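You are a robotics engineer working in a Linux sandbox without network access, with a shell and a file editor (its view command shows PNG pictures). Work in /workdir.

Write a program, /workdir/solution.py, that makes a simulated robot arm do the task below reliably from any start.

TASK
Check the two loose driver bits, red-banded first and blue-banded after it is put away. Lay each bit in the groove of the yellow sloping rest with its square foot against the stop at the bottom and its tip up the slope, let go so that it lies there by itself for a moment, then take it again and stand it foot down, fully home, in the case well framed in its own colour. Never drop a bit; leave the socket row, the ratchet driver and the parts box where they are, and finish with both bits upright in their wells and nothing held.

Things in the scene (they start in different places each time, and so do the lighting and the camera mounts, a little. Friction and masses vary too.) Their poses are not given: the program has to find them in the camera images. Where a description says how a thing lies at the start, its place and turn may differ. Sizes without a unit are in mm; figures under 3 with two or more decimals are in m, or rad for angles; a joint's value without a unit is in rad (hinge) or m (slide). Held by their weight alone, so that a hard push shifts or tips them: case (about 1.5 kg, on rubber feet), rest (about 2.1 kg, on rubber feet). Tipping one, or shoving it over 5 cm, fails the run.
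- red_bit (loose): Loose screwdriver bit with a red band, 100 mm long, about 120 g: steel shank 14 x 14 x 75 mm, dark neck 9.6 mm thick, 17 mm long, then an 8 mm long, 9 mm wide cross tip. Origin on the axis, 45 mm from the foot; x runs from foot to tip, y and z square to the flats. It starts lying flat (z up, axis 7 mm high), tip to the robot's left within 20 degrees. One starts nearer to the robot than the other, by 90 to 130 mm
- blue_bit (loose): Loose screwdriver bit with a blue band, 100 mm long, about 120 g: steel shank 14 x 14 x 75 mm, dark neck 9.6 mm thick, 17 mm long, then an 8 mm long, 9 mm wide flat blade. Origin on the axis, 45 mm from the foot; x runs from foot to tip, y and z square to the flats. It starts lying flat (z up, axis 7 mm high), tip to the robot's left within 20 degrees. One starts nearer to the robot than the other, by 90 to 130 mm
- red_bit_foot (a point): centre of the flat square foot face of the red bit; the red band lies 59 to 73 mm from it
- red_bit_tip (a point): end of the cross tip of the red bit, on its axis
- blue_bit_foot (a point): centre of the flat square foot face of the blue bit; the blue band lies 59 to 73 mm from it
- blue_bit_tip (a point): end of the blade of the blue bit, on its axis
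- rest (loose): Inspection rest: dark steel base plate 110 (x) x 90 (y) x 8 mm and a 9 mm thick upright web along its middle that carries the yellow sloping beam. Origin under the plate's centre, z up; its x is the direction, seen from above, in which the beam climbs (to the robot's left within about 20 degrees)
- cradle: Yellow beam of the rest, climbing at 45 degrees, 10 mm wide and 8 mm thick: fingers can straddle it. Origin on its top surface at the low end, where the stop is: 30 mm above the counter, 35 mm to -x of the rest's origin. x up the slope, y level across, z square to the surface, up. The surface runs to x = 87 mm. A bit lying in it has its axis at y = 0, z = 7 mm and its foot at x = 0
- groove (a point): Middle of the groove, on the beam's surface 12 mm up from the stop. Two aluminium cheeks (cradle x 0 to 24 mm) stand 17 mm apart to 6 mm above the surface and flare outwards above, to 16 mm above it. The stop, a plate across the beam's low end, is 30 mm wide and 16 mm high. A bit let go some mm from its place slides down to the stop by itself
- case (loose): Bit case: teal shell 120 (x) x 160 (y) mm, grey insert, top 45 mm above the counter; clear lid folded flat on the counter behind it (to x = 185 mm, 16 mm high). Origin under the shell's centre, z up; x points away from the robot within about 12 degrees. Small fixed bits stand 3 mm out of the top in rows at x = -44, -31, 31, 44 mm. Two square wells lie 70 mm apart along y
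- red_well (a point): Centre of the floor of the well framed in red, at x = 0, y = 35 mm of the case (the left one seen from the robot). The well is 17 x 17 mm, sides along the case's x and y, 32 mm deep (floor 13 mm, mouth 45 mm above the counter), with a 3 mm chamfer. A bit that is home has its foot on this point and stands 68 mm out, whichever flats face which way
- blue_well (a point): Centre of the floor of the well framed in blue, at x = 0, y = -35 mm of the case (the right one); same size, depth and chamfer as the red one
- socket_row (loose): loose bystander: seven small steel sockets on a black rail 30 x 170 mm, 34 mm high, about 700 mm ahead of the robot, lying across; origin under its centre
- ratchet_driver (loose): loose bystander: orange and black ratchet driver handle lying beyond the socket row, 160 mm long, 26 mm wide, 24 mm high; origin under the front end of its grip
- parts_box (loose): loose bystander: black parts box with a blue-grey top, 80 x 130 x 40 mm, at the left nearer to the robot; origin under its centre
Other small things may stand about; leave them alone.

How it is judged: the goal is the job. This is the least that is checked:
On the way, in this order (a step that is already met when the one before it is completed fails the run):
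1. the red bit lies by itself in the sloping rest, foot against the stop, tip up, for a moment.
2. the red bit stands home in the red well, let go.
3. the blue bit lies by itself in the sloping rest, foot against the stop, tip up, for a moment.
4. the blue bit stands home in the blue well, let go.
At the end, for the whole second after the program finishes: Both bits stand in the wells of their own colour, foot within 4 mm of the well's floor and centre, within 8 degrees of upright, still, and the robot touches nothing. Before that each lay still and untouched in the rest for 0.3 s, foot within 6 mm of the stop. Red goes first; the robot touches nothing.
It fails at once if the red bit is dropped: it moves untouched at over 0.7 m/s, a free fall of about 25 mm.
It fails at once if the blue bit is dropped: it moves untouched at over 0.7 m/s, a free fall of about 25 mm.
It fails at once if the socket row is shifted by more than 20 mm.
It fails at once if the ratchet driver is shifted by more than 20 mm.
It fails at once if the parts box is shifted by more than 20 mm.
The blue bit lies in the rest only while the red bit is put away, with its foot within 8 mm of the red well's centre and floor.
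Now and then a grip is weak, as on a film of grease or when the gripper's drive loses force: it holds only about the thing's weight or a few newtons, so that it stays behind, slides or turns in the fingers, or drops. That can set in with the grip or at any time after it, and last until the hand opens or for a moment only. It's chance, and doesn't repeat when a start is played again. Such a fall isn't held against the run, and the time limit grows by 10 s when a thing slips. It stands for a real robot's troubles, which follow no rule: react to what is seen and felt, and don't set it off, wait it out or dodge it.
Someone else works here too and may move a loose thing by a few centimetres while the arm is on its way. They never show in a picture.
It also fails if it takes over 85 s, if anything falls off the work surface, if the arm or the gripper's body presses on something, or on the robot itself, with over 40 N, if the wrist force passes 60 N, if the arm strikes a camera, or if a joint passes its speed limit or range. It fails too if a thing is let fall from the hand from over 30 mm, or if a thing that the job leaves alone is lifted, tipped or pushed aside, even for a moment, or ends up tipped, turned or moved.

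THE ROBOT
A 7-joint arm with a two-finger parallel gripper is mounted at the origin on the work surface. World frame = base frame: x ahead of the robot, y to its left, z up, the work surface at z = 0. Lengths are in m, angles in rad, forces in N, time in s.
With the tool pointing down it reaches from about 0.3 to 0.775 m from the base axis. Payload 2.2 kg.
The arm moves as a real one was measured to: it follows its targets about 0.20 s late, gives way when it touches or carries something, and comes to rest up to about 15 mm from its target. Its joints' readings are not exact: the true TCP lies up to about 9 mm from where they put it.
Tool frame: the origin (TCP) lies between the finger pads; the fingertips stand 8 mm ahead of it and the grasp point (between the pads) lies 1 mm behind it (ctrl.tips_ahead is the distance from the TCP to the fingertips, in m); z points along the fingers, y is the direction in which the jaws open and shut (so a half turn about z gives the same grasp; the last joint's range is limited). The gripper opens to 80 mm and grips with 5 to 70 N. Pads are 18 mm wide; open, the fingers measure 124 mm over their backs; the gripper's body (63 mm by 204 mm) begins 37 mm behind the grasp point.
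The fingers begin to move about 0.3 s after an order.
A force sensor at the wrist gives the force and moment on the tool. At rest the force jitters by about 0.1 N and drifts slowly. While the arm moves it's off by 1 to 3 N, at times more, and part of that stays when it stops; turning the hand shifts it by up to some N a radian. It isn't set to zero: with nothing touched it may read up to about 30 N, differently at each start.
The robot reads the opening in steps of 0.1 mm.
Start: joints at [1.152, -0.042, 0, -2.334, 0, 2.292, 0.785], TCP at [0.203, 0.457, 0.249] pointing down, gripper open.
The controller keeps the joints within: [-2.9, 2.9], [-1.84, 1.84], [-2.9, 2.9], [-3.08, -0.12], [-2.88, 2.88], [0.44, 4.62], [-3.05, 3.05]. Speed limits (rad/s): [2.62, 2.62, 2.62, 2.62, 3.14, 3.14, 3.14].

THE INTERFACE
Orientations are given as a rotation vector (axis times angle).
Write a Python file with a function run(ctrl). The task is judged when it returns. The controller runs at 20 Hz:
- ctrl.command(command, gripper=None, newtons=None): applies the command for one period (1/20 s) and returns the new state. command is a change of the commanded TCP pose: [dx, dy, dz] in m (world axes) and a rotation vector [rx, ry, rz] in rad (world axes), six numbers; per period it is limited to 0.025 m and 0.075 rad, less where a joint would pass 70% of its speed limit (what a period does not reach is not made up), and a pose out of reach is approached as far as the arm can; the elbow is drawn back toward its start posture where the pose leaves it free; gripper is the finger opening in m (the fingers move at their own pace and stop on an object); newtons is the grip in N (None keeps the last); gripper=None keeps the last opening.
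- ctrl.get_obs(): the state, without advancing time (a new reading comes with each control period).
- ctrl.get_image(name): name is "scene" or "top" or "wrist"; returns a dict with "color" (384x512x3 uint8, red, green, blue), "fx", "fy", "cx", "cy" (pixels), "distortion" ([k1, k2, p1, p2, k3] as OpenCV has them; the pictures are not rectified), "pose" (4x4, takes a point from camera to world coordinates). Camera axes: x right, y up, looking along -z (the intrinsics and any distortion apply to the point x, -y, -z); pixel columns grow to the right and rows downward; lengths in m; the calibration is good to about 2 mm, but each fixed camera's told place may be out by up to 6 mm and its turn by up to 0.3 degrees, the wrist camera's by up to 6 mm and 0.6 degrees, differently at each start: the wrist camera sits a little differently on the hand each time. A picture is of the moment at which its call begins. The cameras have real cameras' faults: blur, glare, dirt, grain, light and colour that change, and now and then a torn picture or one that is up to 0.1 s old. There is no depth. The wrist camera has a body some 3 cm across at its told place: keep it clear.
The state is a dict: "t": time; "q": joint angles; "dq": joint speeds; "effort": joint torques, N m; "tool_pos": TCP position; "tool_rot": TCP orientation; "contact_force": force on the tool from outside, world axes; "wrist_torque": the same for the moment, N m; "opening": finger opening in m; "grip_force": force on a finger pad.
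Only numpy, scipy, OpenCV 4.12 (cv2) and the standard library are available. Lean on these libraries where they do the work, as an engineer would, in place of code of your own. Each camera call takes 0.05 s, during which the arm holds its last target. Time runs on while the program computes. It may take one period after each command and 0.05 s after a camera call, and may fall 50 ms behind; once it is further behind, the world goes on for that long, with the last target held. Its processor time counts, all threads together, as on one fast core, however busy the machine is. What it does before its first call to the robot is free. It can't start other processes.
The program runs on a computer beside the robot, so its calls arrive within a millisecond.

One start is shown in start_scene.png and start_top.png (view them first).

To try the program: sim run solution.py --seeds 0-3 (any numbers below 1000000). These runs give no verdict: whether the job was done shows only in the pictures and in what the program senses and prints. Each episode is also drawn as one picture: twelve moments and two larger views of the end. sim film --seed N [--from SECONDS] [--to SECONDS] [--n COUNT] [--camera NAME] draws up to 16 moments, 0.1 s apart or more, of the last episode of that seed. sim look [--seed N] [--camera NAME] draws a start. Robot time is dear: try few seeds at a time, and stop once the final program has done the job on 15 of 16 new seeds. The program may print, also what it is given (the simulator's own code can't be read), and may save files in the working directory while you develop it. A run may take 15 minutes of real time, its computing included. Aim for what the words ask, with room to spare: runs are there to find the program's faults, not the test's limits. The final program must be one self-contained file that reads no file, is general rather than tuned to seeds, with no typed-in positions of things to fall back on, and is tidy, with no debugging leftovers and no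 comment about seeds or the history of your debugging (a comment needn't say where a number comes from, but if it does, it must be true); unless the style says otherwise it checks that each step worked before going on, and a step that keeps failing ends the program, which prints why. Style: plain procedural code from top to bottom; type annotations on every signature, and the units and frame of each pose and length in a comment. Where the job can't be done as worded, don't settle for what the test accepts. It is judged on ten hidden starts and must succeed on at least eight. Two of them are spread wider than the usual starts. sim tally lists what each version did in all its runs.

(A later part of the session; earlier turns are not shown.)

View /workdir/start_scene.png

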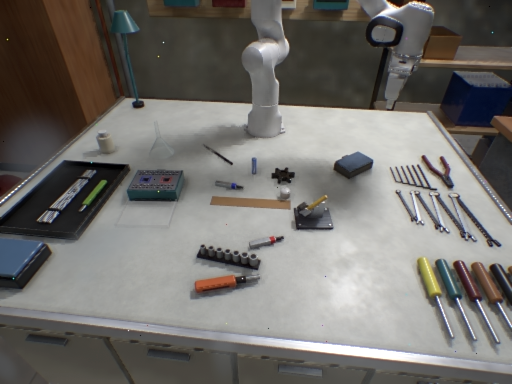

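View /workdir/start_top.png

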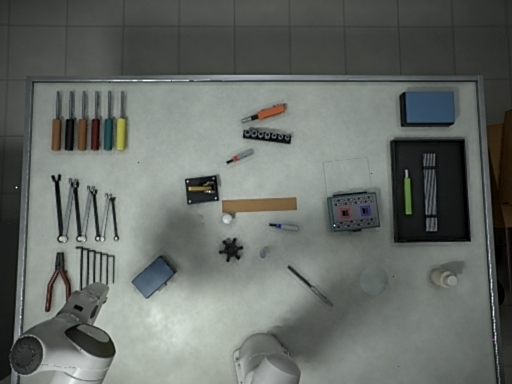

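```bash
cd /workdir; cat > an1.py <<'E'
import pickle,numpy as np
from scipy.spatial.transform import Rotation as R
np.set_printoptions(precision=2, suppress=True, linewidth=200)
l,s=pickle.load(open('d/p1.pkl','rb'))
for o in l[70:215]:
    print('%.2f'%o['t'],o['cp']*1000,(o['tool_pos']-o['cp'])*1000,np.degrees((R.from_rotvec(o['tool_rot'])*R.from_rotvec(o['cr']).inv()).as_rotvec()),o['dq'],o['contact_force'],o['opening'],o['grip_force'])
for im,o in s:
    T=np.eye(4);T[:3,:3]=R.from_rotvec(o['tool_rot']).as_matrix();T[:3,3]=o['tool_pos']
    print((np.linalg.inv(T)@im['pose'])[:3].ravel()*1000)
E
python3 an1.py
```

View /workdir/pics/film_2_0.png

```text
3.70 [519.28 312.89 156.42] [ 0.76 -3.17  6.63] [-8.28  0.9   0.15] [-0.62  0.16  0.45 -0.07  1.32 -0.01 -1.39] [  4.34   8.48 -15.2 ] 0.016065 0.0
3.75 [519.28 312.89 155.64] [ 1.42 -4.9   4.5 ] [-7.01  0.62 -0.03] [-0.51  0.16  0.37 -0.04  1.09 -0.08 -1.16] [  4.33   9.04 -16.13] 0.014715 0.0
3.80 [519.28 312.89 155.2 ] [ 1.72 -6.09  2.32] [-5.69  0.46 -0.11] [-0.41  0.15  0.28 -0.01  0.85 -0.14 -0.93] [  4.68   8.49 -15.23] 0.01431 0.0
3.85 [519.28 312.89 155.03] [ 1.9  -6.8   0.32] [-4.43  0.35 -0.15] [-0.32  0.13  0.22 -0.    0.63 -0.13 -0.71] [  5.02   8.85 -15.5 ] 0.01404 0.0
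3.90 [519.28 312.89 155.  ] [ 1.91 -7.2  -1.38] [-3.37  0.28 -0.15] [-0.23  0.1   0.16  0.    0.44 -0.1  -0.5 ] [  4.57   8.66 -16.56] 0.01404 0.0
3.95 [519.28 312.89 155.  ] [ 1.79 -7.32 -2.63] [-2.63  0.23 -0.14] [-0.14  0.07  0.11  0.    0.28 -0.06 -0.32] [  4.19   9.48 -16.08] 0.01404 0.0
4.00 [519.28 312.89 155.  ] [ 1.61 -7.11 -3.36] [-2.18  0.19 -0.12] [-0.08  0.04  0.08  0.    0.16 -0.03 -0.18] [  3.7    9.62 -15.78] 0.01404 0.0
4.05 [519.28 312.89 155.  ] [ 1.39 -6.56 -3.57] [-1.92  0.15 -0.09] [-0.04  0.01  0.05  0.    0.09 -0.   -0.09] [  4.35   9.38 -15.61] 0.01404 0.0
4.10 [519.28 312.89 155.  ] [ 1.08 -5.7  -3.38] [-1.77  0.11 -0.06] [-0.01 -0.    0.04  0.    0.05  0.   -0.03] [  4.49   9.13 -15.27] 0.01404 0.0
4.15 [519.28 312.89 155.  ] [ 0.6  -4.66 -3.17] [-1.69  0.11 -0.01] [ 0.    0.    0.04  0.    0.02 -0.   -0.01] [  4.28   9.29 -15.64] 0.01404 0.0
4.20 [519.28 312.89 155.  ] [ 0.11 -3.67 -3.  ] [-1.63  0.13  0.05] [ 0.    0.    0.03 -0.    0.01 -0.    0.  ] [  4.66   9.43 -14.76] 0.01404 0.0
4.25 [519.28 312.89 155.  ] [-0.29 -2.91 -2.88] [-1.59  0.14  0.11] [-0.   -0.    0.02  0.    0.    0.   -0.  ] [  4.54   9.33 -14.95] 0.01404 0.0
4.30 [519.28 312.89 155.  ] [-0.55 -2.42 -2.8 ] [-1.57  0.15  0.15] [-0.    0.    0.02 -0.    0.    0.    0.  ] [  4.47   9.5  -15.38] 0.01404 0.0
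4.35 [519.28 312.89 155.  ] [-0.69 -2.16 -2.76] [-1.55  0.15  0.17] [-0. -0.  0.  0. -0. -0. -0.] [  4.38   9.3  -15.54] 0.01404 0.0
4.40 [519.28 312.89 155.  ] [-0.74 -2.07 -2.74] [-1.55  0.15  0.18] [-0.   -0.    0.01 -0.   -0.    0.   -0.  ] [  4.09   9.55 -15.46] 0.01404 0.0
4.45 [519.28 312.89 155.  ] [-0.73 -2.07 -2.72] [-1.54  0.15  0.18] [-0.01 -0.    0.01  0.    0.   -0.   -0.  ] [  4.31   9.56 -15.83] 0.01404 0.0
4.50 [519.28 312.89 155.  ] [-0.7  -2.12 -2.69] [-1.54  0.15  0.17] [-0.01  0.    0.01 -0.   -0.   -0.    0.  ] [  4.44   9.42 -15.48] 0.01404 0.0
4.55 [519.28 312.89 155.  ] [-0.64 -2.18 -2.65] [-1.53  0.15  0.16] [-0.01 -0.    0.01  0.   -0.   -0.    0.  ] [  4.5    9.62 -15.42] 0.01404 0.0
4.60 [519.28 312.89 155.  ] [-0.59 -2.25 -2.61] [-1.52  0.15  0.15] [-0.01 -0.    0.01  0.   -0.   -0.    0.  ] [  4.42   9.52 -15.59] 0.01404 0.0
4.70 [519.28 312.59 155.  ] [-0.51 -2.03 -2.53] [-1.49  0.16  0.14] [-0.01  0.    0.01 -0.   -0.   -0.   -0.  ] [  4.17   9.43 -15.37] 0.01404 0.0
4.75 [519.28 310.76 155.  ] [-0.48 -0.23 -2.49] [-1.49  0.16  0.13] [-0.01  0.    0.01  0.   -0.    0.   -0.  ] [  4.24   9.22 -15.3 ] 0.01404 0.0
4.80 [519.28 306.68 155.  ] [-0.44  3.8  -2.46] [-1.48  0.16  0.12] [-0.01  0.    0.    0.   -0.   -0.   -0.  ] [  4.2    9.53 -15.62] 0.01404 0.0
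4.85 [519.28 300.3  155.  ] [-0.28  9.92 -2.45] [-1.48  0.15  0.11] [-0.02  0.   -0.    0.   -0.   -0.   -0.02] [  4.19   9.39 -15.56] 0.01404 0.0
4.90 [519.28 292.1  155.  ] [ 0.19 17.33 -2.45] [-1.47  0.09  0.07] [-0.04 -0.    0.   -0.   -0.   -0.   -0.04] [  4.28   9.81 -15.31] 0.01404 0.0
4.95 [519.28 282.89 155.  ] [ 1.06 24.86 -2.47] [-1.45  0.02  0.02] [-0.1  -0.    0.   -0.01 -0.   -0.04 -0.08] [  4.39  10.53 -15.26] 0.01404 0.0
5.00 [519.28 273.69 155.  ] [ 2.11 31.11 -2.74] [-1.37 -0.02 -0.03] [-0.16  0.    0.   -0.03  0.   -0.08 -0.12] [  4.74  10.03 -15.  ] 0.01188 0.0
5.05 [519.28 265.49 155.  ] [ 3.27 34.68 -3.47] [-1.26 -0.03 -0.09] [-0.21 -0.   -0.02 -0.05 -0.   -0.14 -0.18] [  4.21  10.28 -15.29] 0.00783 0.0
5.10 [519.28 259.1  155.  ] [ 4.52 34.61 -4.59] [-1.12 -0.   -0.16] [-0.24 -0.02 -0.07 -0.08 -0.   -0.19 -0.22] [  2.92  10.79 -16.48] 0.003375 0.0
5.15 [519.28 255.02 155.  ] [ 5.8  30.71 -5.83] [-0.96  0.05 -0.26] [-0.27 -0.03 -0.09 -0.1   0.   -0.22 -0.24] [  2.     9.25 -16.91] 0.001215 0.0
5.20 [519.28 253.2  155.  ] [ 7.06 23.84 -6.92] [-0.79  0.1  -0.4 ] [-0.27 -0.04 -0.1  -0.1  -0.   -0.23 -0.24] [  4.64   7.9  -16.59] 0.000405 0.0
5.25 [519.28 252.89 155.  ] [ 8.17 15.71 -7.68] [-0.61  0.14 -0.55] [-0.25 -0.05 -0.09 -0.1   0.   -0.21 -0.21] [  4.47   6.67 -14.9 ] 0.000405 0.0
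5.30 [519.28 252.89 155.  ] [ 9.03  8.51 -8.07] [-0.44  0.17 -0.7 ] [-0.21 -0.05 -0.06 -0.08 -0.   -0.17 -0.16] [  5.34   7.81 -16.13] 0.000405 0.0
5.35 [519.28 252.89 155.  ] [ 9.57  3.21 -8.12] [-0.3   0.19 -0.82] [-0.15 -0.05 -0.03 -0.06 -0.   -0.11 -0.1 ] [  4.64   8.3  -14.61] 0.000405 0.0
5.40 [519.28 252.89 155.  ] [ 9.75  0.02 -7.94] [-0.2   0.19 -0.89] [-0.09 -0.04  0.   -0.05  0.   -0.06 -0.05] [  4.03   8.86 -16.24] 0.000405 0.0
5.45 [519.28 252.89 155.  ] [ 9.6  -1.3  -7.63] [-0.17  0.18 -0.91] [-0.02 -0.03  0.   -0.03  0.   -0.02 -0.01] [  4.29   8.41 -15.1 ] 0.000405 0.0
5.50 [519.28 252.89 155.  ] [ 9.23 -1.36 -7.27] [-0.17  0.17 -0.89] [ 0.   -0.03  0.01 -0.02 -0.   -0.01 -0.  ] [  3.93   9.03 -15.39] 0.000405 0.0
5.55 [519.28 252.89 155.  ] [ 8.78 -0.99 -6.87] [-0.16  0.16 -0.83] [ 0.   -0.03  0.01 -0.02  0.   -0.   -0.  ] [  4.34   9.51 -14.74] 0.000405 0.0
5.60 [519.28 252.89 155.  ] [ 8.45 -0.65 -6.51] [-0.15  0.14 -0.79] [-0.   -0.02  0.02 -0.02 -0.   -0.   -0.  ] [  4.08   9.43 -15.16] 0.000405 0.0
5.65 [519.28 252.89 155.  ] [ 8.19 -0.39 -6.23] [-0.15  0.12 -0.75] [ 0.   -0.01  0.01 -0.01  0.    0.    0.  ] [  3.96   9.57 -15.08] 0.000405 0.0
5.70 [519.28 252.89 155.  ] [ 8.01 -0.22 -6.05] [-0.15  0.12 -0.73] [ 0.   -0.01  0.01 -0.01 -0.   -0.    0.  ] [  4.18   9.4  -15.25] 0.000405 0.0
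5.75 [519.28 252.89 155.  ] [ 7.89 -0.12 -5.95] [-0.15  0.11 -0.72] [-0.   -0.    0.01 -0.   -0.    0.    0.  ] [  4.47   9.24 -15.29] 0.000405 0.0
5.80 [519.28 252.89 155.  ] [ 7.8  -0.08 -5.92] [-0.15  0.11 -0.71] [ 0. -0.  0. -0. -0.  0.  0.] [  4.39   9.44 -15.4 ] 0.000405 0.0
5.85 [519.28 252.89 155.  ] [ 7.74 -0.05 -5.93] [-0.15  0.11 -0.71] [-0. -0. -0. -0. -0.  0. -0.] [  4.4    9.4  -15.42] 0.000405 0.0
5.90 [519.28 252.89 155.  ] [ 7.7  -0.04 -5.95] [-0.15  0.12 -0.7 ] [-0.  0.  0. -0. -0. -0.  0.] [  4.39   9.33 -15.25] 0.000405 0.0
5.95 [519.28 252.89 155.  ] [ 7.66 -0.02 -5.97] [-0.15  0.12 -0.7 ] [ 0. -0.  0. -0.  0.  0.  0.] [  4.6    9.34 -15.32] 0.000405 0.0
6.05 [519.3  252.79 155.  ] [ 7.56  0.17 -5.98] [-0.13  0.13 -0.69] [-0.  0.  0. -0.  0. -0. -0.] [  4.37   9.39 -15.33] 0.000405 0.0
6.10 [519.45 252.1  154.98] [ 7.39  0.91 -5.96] [-0.01  0.13 -0.69] [ 0. -0.  0. -0.  0. -0. -0.] [  4.45   9.71 -15.3 ] 0.000405 0.0
6.15 [519.83 250.37 154.92] [ 6.99  2.68 -5.91] [ 0.28  0.12 -0.68] [-0. -0. -0.  0. -0. -0.  0.] [  4.48   9.49 -15.45] 0.000405 0.0
6.20 [520.51 247.25 154.83] [ 6.32  5.81 -5.81] [ 0.81  0.12 -0.68] [-0. -0. -0. -0. -0. -0. -0.] [  4.48   9.5  -15.4 ] 0.000405 0.0
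6.25 [521.54 242.48 154.69] [ 5.29 10.56 -5.63] [ 1.61  0.11 -0.68] [ 0. -0. -0. -0. -0. -0. -0.] [  4.28   9.54 -15.42] 0.000405 0.0
6.30 [522.96 235.94 154.49] [ 3.89 16.95 -5.36] [ 2.69  0.09 -0.67] [ 0.   -0.01 -0.01 -0.   -0.05 -0.   -0.  ] [  3.99   9.63 -15.45] 0.000405 0.0
6.35 [524.78 227.58 154.24] [ 2.14 24.23 -5.19] [ 3.89 -0.02 -0.48] [ 0.   -0.02 -0.05 -0.01 -0.18 -0.    0.  ] [  3.9   10.24 -14.86] 0.002565 0.0
6.40 [526.99 217.41 153.94] [ 0.27 31.64 -5.22] [ 5.13 -0.2  -0.13] [-0.   -0.04 -0.11 -0.01 -0.32 -0.    0.06] [  3.72  10.53 -16.  ] 0.006615 0.0
6.45 [529.57 205.53 153.58] [-1.52 38.68 -5.4 ] [ 6.36 -0.3   0.2 ] [ 0.   -0.05 -0.17 -0.02 -0.49 -0.    0.19] [  3.82  11.07 -15.79] 0.01134 0.0
6.50 [532.48 192.11 153.18] [-3.1  45.08 -5.63] [ 7.53 -0.31  0.47] [ 0.   -0.07 -0.24 -0.01 -0.66 -0.    0.3 ] [  2.15  10.1  -16.24] 0.0162 0.0
6.55 [535.68 177.36 152.74] [-4.39 50.69 -5.81] [ 8.61 -0.25  0.68] [ 0.   -0.08 -0.29 -0.01 -0.81  0.01  0.41] [  2.     9.02 -16.12] 0.021195 0.0
6.60 [539.12 161.52 152.27] [-5.33 55.33 -5.91] [ 9.54 -0.18  0.83] [ 0.   -0.09 -0.34 -0.   -0.95  0.03  0.5 ] [  3.14   9.5  -16.14] 0.026055000000000002 0.0
6.65 [542.73 144.89 151.77] [-6.01 58.93 -5.89] [10.32 -0.11  0.93] [-0.   -0.1  -0.39 -0.   -1.08  0.04  0.58] [  5.74   9.79 -15.89] 0.03105 0.0
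6.70 [546.45 127.77 151.26] [-6.59 61.4  -5.77] [10.92 -0.03  0.98] [-0.   -0.1  -0.42  0.   -1.19  0.05  0.63] [  7.1    9.89 -13.96] 0.036045 0.0
6.75 [550.2  110.49 150.74] [-7.2  62.68 -5.58] [11.33  0.05  1.  ] [ 0.   -0.11 -0.45 -0.   -1.27  0.05  0.67] [  4.47   9.34 -15.37] 0.03861 0.0
6.80 [553.92  93.37 150.23] [-7.9  62.72 -5.32] [11.55  0.15  1.  ] [ 0.   -0.1  -0.47  0.   -1.34  0.05  0.7 ] [  3.82   9.09 -16.31] 0.039555 0.0
6.85 [557.53  76.73 149.73] [-8.73 61.52 -5.03] [11.57  0.25  0.96] [ 0.   -0.09 -0.48 -0.   -1.37  0.05  0.7 ] [  6.56   9.5  -13.52] 0.039825 0.0
6.90 [560.97  60.9  149.26] [-9.7  59.11 -4.76] [11.41  0.34  0.9 ] [ 0.01 -0.08 -0.49  0.   -1.37  0.05  0.7 ] [  3.44   9.75 -12.74] 0.03996 0.0
6.95 [564.17  46.14 148.82] [-10.72  55.63  -4.5 ] [11.05  0.44  0.82] [ 0.03 -0.06 -0.5   0.02 -1.35  0.04  0.68] [  3.76   9.59 -14.68] 0.03996 0.0
7.00 [567.09  32.72 148.42] [-11.54  51.33  -4.2 ] [10.53  0.52  0.73] [ 0.05 -0.03 -0.5   0.04 -1.3   0.04  0.65] [  4.29   9.44 -14.93] 0.03996 0.0
7.05 [569.67  20.85 148.06] [-11.97  46.41  -3.84] [9.85 0.58 0.64] [ 0.07  0.   -0.48  0.07 -1.22  0.03  0.61] [  4.35   8.11 -14.69] 0.03996 0.0
7.10 [571.87  10.68 147.76] [-12.17  41.02  -3.25] [9.05 0.62 0.56] [ 0.08  0.   -0.46  0.07 -1.13  0.02  0.57] [  4.97   9.8  -14.58] 0.03996 0.0
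7.15 [573.69   2.31 147.51] [-12.18  35.31  -2.33] [8.15 0.63 0.48] [ 0.08  0.   -0.41  0.07 -1.02  0.01  0.52] [  5.41  10.58 -13.83] 0.03996 0.0
7.20 [575.11  -4.23 147.31] [-11.99  29.42  -1.18] [7.17 0.62 0.41] [ 0.08  0.   -0.37  0.07 -0.9   0.    0.46] [  3.56   9.1  -15.66] 0.03996 0.0
7.25 [576.15  -8.99 147.17] [-11.61  23.53   0.04] [6.16 0.59 0.35] [ 0.07  0.   -0.31  0.07 -0.78  0.    0.4 ] [  3.76   9.86 -17.31] 0.03996 0.0
7.30 [576.82 -12.12 147.08] [-11.02  17.81   1.16] [5.16 0.56 0.31] [ 0.06  0.01 -0.25  0.07 -0.64 -0.    0.34] [  4.19   9.   -16.63] 0.03996 0.0
7.35 [577.2  -13.85 147.02] [-10.27  12.49   1.99] [4.2  0.53 0.27] [ 0.04  0.02 -0.19  0.07 -0.51 -0.    0.27] [  5.39   9.03 -15.09] 0.03996 0.0
7.40 [577.35 -14.53 147.  ] [-9.45  7.89  2.46] [3.35 0.52 0.24] [ 0.03  0.03 -0.13  0.06 -0.39  0.    0.21] [  4.15   9.66 -15.  ] 0.03996 0.0
7.45 [577.37 -14.64 147.  ] [-8.67  4.33  2.61] [2.65 0.51 0.23] [ 0.01  0.03 -0.07  0.05 -0.28  0.01  0.16] [  4.08  10.18 -16.28] 0.03996 0.0
7.50 [577.37 -14.64 147.  ] [-8.04  2.11  2.49] [2.17 0.51 0.23] [ 0.    0.03 -0.03  0.04 -0.19  0.01  0.11] [  4.37   9.69 -16.04] 0.03996 0.0
7.55 [577.37 -14.64 147.  ] [-7.58  1.05  2.22] [1.86 0.52 0.24] [-0.    0.03 -0.    0.03 -0.12  0.01  0.08] [  4.83   9.93 -16.4 ] 0.03996 0.0
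7.60 [577.37 -14.64 147.  ] [-7.26  0.74  1.87] [1.67 0.54 0.26] [ 0.01  0.03  0.    0.02 -0.08  0.    0.06] [  4.48  10.13 -16.68] 0.03996 0.0
7.65 [577.37 -14.64 147.  ] [-7.05  0.65  1.55] [1.53 0.56 0.28] [ 0.01  0.02  0.    0.02 -0.06  0.    0.05] [  4.25   9.97 -16.53] 0.03996 0.0
7.70 [577.37 -14.64 147.  ] [-6.91  0.58  1.28] [1.43 0.57 0.29] [ 0.    0.01 -0.    0.01 -0.05  0.    0.04] [  4.39  10.33 -16.67] 0.03996 0.0
7.75 [577.37 -14.64 147.  ] [-6.82  0.45  1.11] [1.36 0.59 0.3 ] [ 0.    0.01 -0.    0.01 -0.03  0.    0.02] [  4.23  10.25 -16.62] 0.03996 0.0
7.80 [577.37 -14.64 147.  ] [-6.76  0.34  1.02] [1.3  0.59 0.3 ] [ 0.    0.    0.    0.01 -0.03  0.    0.02] [  4.68  10.48 -16.57] 0.03996 0.0
7.85 [577.37 -14.64 147.  ] [-6.71  0.24  1.  ] [1.25 0.6  0.31] [-0.    0.   -0.    0.   -0.02  0.    0.02] [  4.59  10.08 -16.51] 0.03996 0.0
7.90 [577.37 -14.64 147.  ] [-6.68  0.19  1.02] [1.2  0.6  0.31] [-0.   -0.    0.    0.   -0.02 -0.    0.02] [  4.45  10.33 -16.46] 0.03996 0.0
7.95 [577.37 -14.64 147.  ] [-6.64  0.2   1.06] [1.16 0.6  0.31] [ 0.   -0.    0.01  0.   -0.02  0.    0.02] [  4.52  10.16 -16.4 ] 0.03996 0.0
8.00 [577.37 -14.64 147.  ] [-6.61  0.31  1.08] [1.13 0.6  0.32] [-0.   -0.    0.01  0.   -0.03 -0.    0.02] [  4.31  10.04 -16.43] 0.03996 0.0
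8.05 [577.37 -14.64 147.  ] [-6.58  0.53  1.09] [1.1  0.6  0.33] [ 0.    0.    0.01  0.   -0.02  0.    0.02] [  4.51  10.33 -16.68] 0.03996 0.0
8.10 [577.37 -14.64 147.  ] [-6.57  0.81  1.09] [1.07 0.6  0.35] [ 0.   -0.    0.01  0.   -0.02  0.    0.02] [  4.68  10.32 -16.22] 0.03996 0.0
8.15 [577.37 -14.64 147.  ] [-6.55  1.13  1.09] [1.04 0.6  0.36] [-0.    0.    0.01  0.   -0.02  0.    0.02] [  4.22  10.03 -16.48] 0.03996 0.0
8.25 [577.37 -14.64 146.59] [-6.53  1.8   1.47] [1.   0.6  0.39] [-0.    0.    0.02 -0.   -0.02  0.    0.02] [  4.38   9.72 -16.22] 0.03996 0.0
8.30 [577.37 -14.64 144.16] [-6.52  2.06  3.89] [0.98 0.6  0.39] [-0.01  0.    0.02 -0.   -0.01 -0.    0.02] [  4.5    9.89 -16.36] 0.03996 0.0
8.35 [577.37 -14.64 138.72] [-6.5   2.26  9.3 ] [0.98 0.6  0.4 ] [-0.02  0.01  0.02 -0.   -0.01  0.01  0.01] [  3.98   9.63 -15.84] 0.03996 0.0
8.40 [577.37 -14.64 130.21] [-6.38  2.37 17.55] [0.97 0.58 0.4 ] [-0.03  0.02  0.03 -0.   -0.01  0.04  0.01] [  4.1    9.74 -15.64] 0.03996 0.0
8.45 [577.37 -14.64 119.27] [-6.11  2.4  27.54] [0.98 0.52 0.4 ] [-0.04  0.06  0.04 -0.    0.    0.09  0.  ] [  3.6    9.9  -15.19] 0.03996 0.0
8.50 [577.37 -14.64 107.  ] [-5.65  2.34 37.56] [0.97 0.43 0.39] [-0.05  0.13  0.05  0.   -0.    0.17 -0.  ] [  4.29  10.13 -15.21] 0.03996 0.0
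8.55 [577.37 -14.64  94.73] [-5.07  2.16 45.69] [0.93 0.32 0.38] [-0.06  0.22  0.06  0.   -0.    0.26 -0.  ] [  4.49   9.51 -15.33] 0.03996 0.0
8.60 [577.37 -14.64  83.79] [-4.52  1.91 50.2 ] [0.86 0.23 0.37] [-0.07  0.32  0.07  0.   -0.    0.35 -0.  ] [  4.76   9.01 -15.71] 0.03996 0.0
8.65 [577.37 -14.64  75.28] [-4.17  1.63 50.  ] [0.77 0.18 0.36] [-0.07  0.41  0.08 -0.    0.    0.41 -0.  ] [  4.31   7.32 -16.6 ] 0.03996 0.0
8.70 [577.37 -14.64  69.84] [-4.24  1.36 44.9 ] [0.66 0.19 0.36] [-0.07  0.46  0.08  0.   -0.    0.44  0.  ] [  4.31   8.52 -15.15] 0.03996 0.0
8.75 [577.37 -14.64  67.41] [-4.81  1.13 35.77] [0.55 0.26 0.37] [-0.06  0.48  0.08  0.   -0.    0.44 -0.  ] [  6.12  10.3  -15.77] 0.03996 0.0
8.80 [577.37 -14.64  67.  ] [-5.85  0.95 24.68] [0.45 0.4  0.38] [-0.06  0.45  0.07 -0.    0.    0.39 -0.  ] [  5.26  10.3  -17.79] 0.03996 0.0
8.85 [577.37 -14.64  67.  ] [-7.17  0.84 14.36] [0.36 0.56 0.39] [-0.05  0.38  0.06  0.01  0.    0.31  0.  ] [  2.92  10.46 -18.91] 0.03996 0.0
8.90 [577.37 -14.64  67.  ] [-8.34  0.77  6.14] [0.31 0.73 0.4 ] [-0.04  0.29  0.04  0.02 -0.    0.21  0.  ] [  4.05   8.88 -18.37] 0.03996 0.0
8.95 [577.37 -14.64  67.  ] [-8.98  0.78  0.47] [0.28 0.86 0.41] [-0.03  0.19  0.04  0.04 -0.    0.12 -0.  ] [  2.29   8.92 -18.4 ] 0.03996 0.0
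9.00 [577.37 -14.64  67.  ] [-9.01  0.83 -2.75] [0.28 0.93 0.42] [-0.02  0.11  0.03  0.05 -0.    0.05  0.  ] [  3.86   9.25 -17.01] 0.03996 0.0
9.05 [577.37 -14.64  67.  ] [-8.56  0.92 -3.96] [0.29 0.94 0.42] [-0.03  0.04  0.03  0.05 -0.    0.    0.  ] [  3.59   9.35 -17.29] 0.03996 0.0
9.10 [577.37 -14.64  67.  ] [-7.76  1.   -3.75] [0.32 0.88 0.42] [-0.02 -0.01  0.02  0.04  0.   -0.   -0.  ] [  3.64   9.7  -16.92] 0.03996 0.0
9.15 [577.37 -14.64  67.  ] [-6.62  1.04 -2.99] [0.35 0.75 0.41] [-0.02  0.    0.02  0.04  0.   -0.   -0.  ] [  4.65   9.89 -16.38] 0.03996 0.0
9.20 [577.37 -14.64  67.  ] [-5.53  1.06 -2.26] [0.38 0.62 0.4 ] [-0.03  0.    0.02  0.04 -0.   -0.    0.  ] [  4.53   9.37 -16.58] 0.03996 0.0
9.25 [577.37 -14.64  67.  ] [-4.71  1.07 -1.71] [0.41 0.53 0.39] [-0.03 -0.    0.02  0.02  0.   -0.   -0.  ] [  4.37   9.83 -16.12] 0.03996 0.0
9.30 [577.37 -14.64  67.  ] [-4.21  1.08 -1.37] [0.44 0.47 0.38] [-0.02  0.    0.02  0.01 -0.    0.   -0.  ] [  4.35   9.69 -16.34] 0.03996 0.0
9.35 [577.37 -14.64  67.  ] [-3.96  1.1  -1.22] [0.47 0.45 0.37] [-0.03 -0.    0.02  0.   -0.   -0.   -0.  ] [  4.6    9.88 -16.32] 0.03996 0.0
9.40 [577.37 -14.64  67.  ] [-3.88  1.13 -1.18] [0.5  0.44 0.36] [-0.03 -0.    0.02 -0.    0.   -0.   -0.  ] [  4.41   9.88 -16.31] 0.03996 0.0
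9.45 [577.37 -14.64  67.  ] [-3.88  1.16 -1.2 ] [0.53 0.44 0.35] [-0.02 -0.    0.02  0.   -0.    0.   -0.  ] [  4.33   9.95 -16.44] 0.03996 0.0
9.50 [577.37 -14.64  67.  ] [-3.89  1.18 -1.22] [0.55 0.44 0.35] [-0.02  0.    0.02 -0.   -0.01 -0.    0.  ] [  4.19   9.89 -16.5 ] 0.03996 0.0
9.60 [577.31 -14.73  67.05] [-3.85  1.29 -1.31] [0.57 0.45 0.36] [-0.02 -0.    0.02  0.   -0.02 -0.    0.01] [  4.48   9.81 -16.36] 0.03996 0.0
9.65 [576.88 -15.32  67.37] [-3.43  1.88 -1.64] [0.57 0.45 0.4 ] [-0.02 -0.    0.02  0.   -0.01 -0.    0.01] [  4.35   9.67 -16.38] 0.03996 0.0
9.70 [575.8  -16.8   68.16] [-2.36  3.35 -2.45] [0.57 0.45 0.52] [-0.02 -0.    0.02 -0.   -0.01  0.    0.01] [  4.3    9.81 -16.43] 0.03996 0.0
9.75 [573.87 -19.47  69.6 ] [-0.44  5.9  -3.89] [0.58 0.45 0.71] [-0.02 -0.    0.01  0.   -0.02  0.    0.01] [  4.2    9.73 -16.49] 0.03996 0.0
9.80 [570.96 -23.49  71.76] [ 2.47  9.57 -6.07] [0.57 0.45 0.97] [-0.03  0.    0.    0.   -0.01 -0.    0.01] [  4.32  10.23 -16.39] 0.03996 0.0
9.85 [566.98 -28.98  74.72] [ 6.42 14.18 -9.03] [0.57 0.45 1.3 ] [-0.04  0.    0.    0.   -0.   -0.    0.  ] [  4.39  10.31 -15.98] 0.03996 0.0
9.90 [561.93 -35.95  78.47] [ 11.44  19.52 -12.74] [0.57 0.44 1.67] [-0.07 -0.   -0.   -0.   -0.    0.    0.  ] [  3.56  10.85 -16.81] 0.03996 0.0
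9.95 [555.85 -44.34  82.98] [ 17.49  25.27 -16.97] [0.58 0.41 2.05] [-0.11 -0.03 -0.   -0.02 -0.    0.    0.  ] [  4.29  11.03 -17.06] 0.03996 0.0
10.00 [548.83 -54.04  88.2 ] [ 23.92  31.06 -21.45] [0.59 0.39 2.39] [-0.16 -0.08 -0.   -0.08  0.    0.    0.  ] [  4.85  11.86 -17.53] 0.03996 0.0
10.05 [540.97 -64.88  94.03] [ 30.13  36.54 -25.92] [0.61 0.38 2.66] [-0.22 -0.15 -0.01 -0.16  0.    0.    0.  ] [  4.92  12.42 -17.37] 0.03996 0.0
10.10 [532.44 -76.66 100.36] [ 35.83  41.24 -30.07] [0.61 0.37 2.83] [-0.24 -0.24 -0.04 -0.24 -0.    0.   -0.  ] [  6.12  11.11 -17.08] 0.03996 0.0
10.15 [523.42 -89.12 107.07] [ 40.87  44.79 -33.62] [0.58 0.36 2.88] [-0.27 -0.32 -0.08 -0.31 -0.01 -0.   -0.  ] [  5.11  12.83 -18.39] 0.03996 0.0
10.20 [ 514.08 -102.    114.  ] [ 45.15  47.02 -36.37] [0.51 0.31 2.82] [-0.3  -0.4  -0.12 -0.38 -0.01 -0.   -0.04] [  4.41  12.32 -18.15] 0.03996 0.0
10.25 [ 504.65 -115.03  121.  ] [ 48.58  47.91 -38.22] [0.41 0.22 2.76] [-0.33 -0.47 -0.14 -0.43 -0.   -0.   -0.11] [  2.62  11.49 -17.02] 0.03996 0.0
10.30 [ 495.31 -127.91  127.93] [ 51.06  47.45 -39.13] [0.31 0.07 2.7 ] [-0.35 -0.52 -0.17 -0.46 -0.    0.   -0.16] [  5.2    9.57 -16.07] 0.03996 0.0
10.35 [ 486.28 -140.37  134.64] [ 52.39  45.73 -39.15] [ 0.2  -0.09  2.61] [-0.37 -0.56 -0.2  -0.48 -0.01 -0.04 -0.19] [  5.08   8.36 -18.01] 0.03996 0.0
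10.40 [ 477.76 -152.15  140.97] [ 52.3   42.94 -38.34] [ 0.11 -0.18  2.47] [-0.38 -0.59 -0.21 -0.46 -0.02 -0.11 -0.21] [  3.84  10.94 -15.9 ] 0.03996 0.0
10.45 [ 469.9  -162.99  146.8 ] [ 50.91  39.26 -36.74] [ 0.05 -0.21  2.27] [-0.39 -0.6  -0.22 -0.44 -0.04 -0.15 -0.22] [  4.17  11.15 -17.51] 0.03996 0.0
10.50 [ 462.88 -172.69  152.02] [ 48.39  34.87 -34.4 ] [ 0.02 -0.22  2.01] [-0.38 -0.59 -0.22 -0.42 -0.05 -0.18 -0.22] [  5.15   8.55 -14.71] 0.03996 0.0
10.55 [ 456.8  -181.08  156.53] [ 44.92  29.98 -31.44] [ 0.   -0.23  1.7 ] [-0.36 -0.57 -0.21 -0.38 -0.06 -0.19 -0.21] [  5.51   8.8  -15.18] 0.03996 0.0
10.60 [ 451.75 -188.05  160.28] [ 40.7  24.8 -28. ] [ 0.01 -0.24  1.34] [-0.34 -0.54 -0.2  -0.34 -0.07 -0.2  -0.19] [  5.26   8.11 -16.11] 0.03996 0.0
10.65 [ 447.77 -193.54  163.24] [ 35.94  19.54 -24.26] [ 0.03 -0.26  0.95] [-0.31 -0.5  -0.17 -0.3  -0.07 -0.19 -0.17] [  5.19   7.72 -14.86] 0.03996 0.0
10.70 [ 444.85 -197.56  165.4 ] [ 30.91  14.39 -20.38] [ 0.06 -0.3   0.54] [-0.28 -0.45 -0.14 -0.26 -0.07 -0.17 -0.14] [  5.88   7.8  -14.03] 0.03996 0.0
10.75 [ 442.92 -200.23  166.84] [ 25.86   9.56 -16.54] [ 0.1  -0.35  0.13] [-0.25 -0.38 -0.1  -0.23 -0.06 -0.15 -0.11] [  3.88   7.18 -14.54] 0.03996 0.0
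10.80 [ 441.85 -201.71  167.63] [ 21.06   5.25 -12.93] [ 0.14 -0.4  -0.25] [-0.21 -0.32 -0.07 -0.19 -0.05 -0.12 -0.08] [  2.71   7.15 -15.55] 0.03996 0.0
10.85 [ 441.42 -202.3   167.95] [16.8   1.73 -9.73] [ 0.18 -0.46 -0.59] [-0.16 -0.26 -0.03 -0.16 -0.04 -0.08 -0.05] [  3.44   8.01 -16.76] 0.03996 0.0
10.90 [ 441.36 -202.39  168.  ] [13.37 -0.74 -7.16] [ 0.22 -0.52 -0.86] [-0.12 -0.2   0.   -0.13 -0.03 -0.06 -0.02] [  4.93   8.57 -16.24] 0.03996 0.0
10.95 [ 441.36 -202.39  168.  ] [10.94 -2.04 -5.37] [ 0.24 -0.57 -1.03] [-0.07 -0.14 -0.   -0.1  -0.02 -0.03 -0.  ] [  4.98   8.89 -16.35] 0.03996 0.0
11.00 [ 441.36 -202.39  168.  ] [ 9.37 -2.42 -4.33] [ 0.26 -0.6  -1.12] [-0.02 -0.09 -0.   -0.07 -0.01 -0.01 -0.  ] [  4.7    9.48 -16.68] 0.03996 0.0
11.05 [ 441.36 -202.39  168.  ] [ 8.46 -2.19 -3.89] [ 0.27 -0.61 -1.13] [ 0.   -0.05  0.   -0.05 -0.01 -0.    0.  ] [  5.16   9.9  -16.31] 0.03996 0.0
11.10 [ 441.36 -202.39  168.  ] [ 7.95 -1.67 -3.9 ] [ 0.29 -0.59 -1.09] [ 0.   -0.02  0.02 -0.03 -0.01  0.    0.  ] [  4.57   9.27 -16.66] 0.03996 0.0
[  -0.95  929.94  367.72   80.45 1000.      0.75    0.7   -15.99    0.38  367.72 -929.94  -83.95]
[  -0.81  929.69  368.35   80.46 1000.      0.78    0.23  -16.03   -0.07  368.35 -929.69  -83.92]
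[  -0.81  929.87  367.9    80.47 1000.      0.58    0.73  -16.04    0.47  367.9  -929.87  -83.86]
[  -0.96  929.93  367.73   80.43 1000.      0.79    0.63  -15.96    0.29  367.73 -929.93  -83.98]
[  -1.19  930.1   367.32   80.08 1000.      0.98    0.76  -15.99    0.35  367.32 -930.1   -83.99]
[  -0.98  929.86  367.9    80.45 1000.      0.78    0.67  -15.98    0.34  367.9  -929.87  -83.95]
[  -1.02  929.91  367.79   80.52 1000.      0.82    0.69  -15.97    0.34  367.79 -929.91  -83.96]
[  -0.99  929.44  368.97   80.45 1000.      0.43    1.59  -15.98    1.32  368.97 -929.44  -83.7 ]
[  -0.98  929.98  367.61   80.55 1000.      0.79    0.67  -15.94    0.34  367.61 -929.98  -83.9 ]
```

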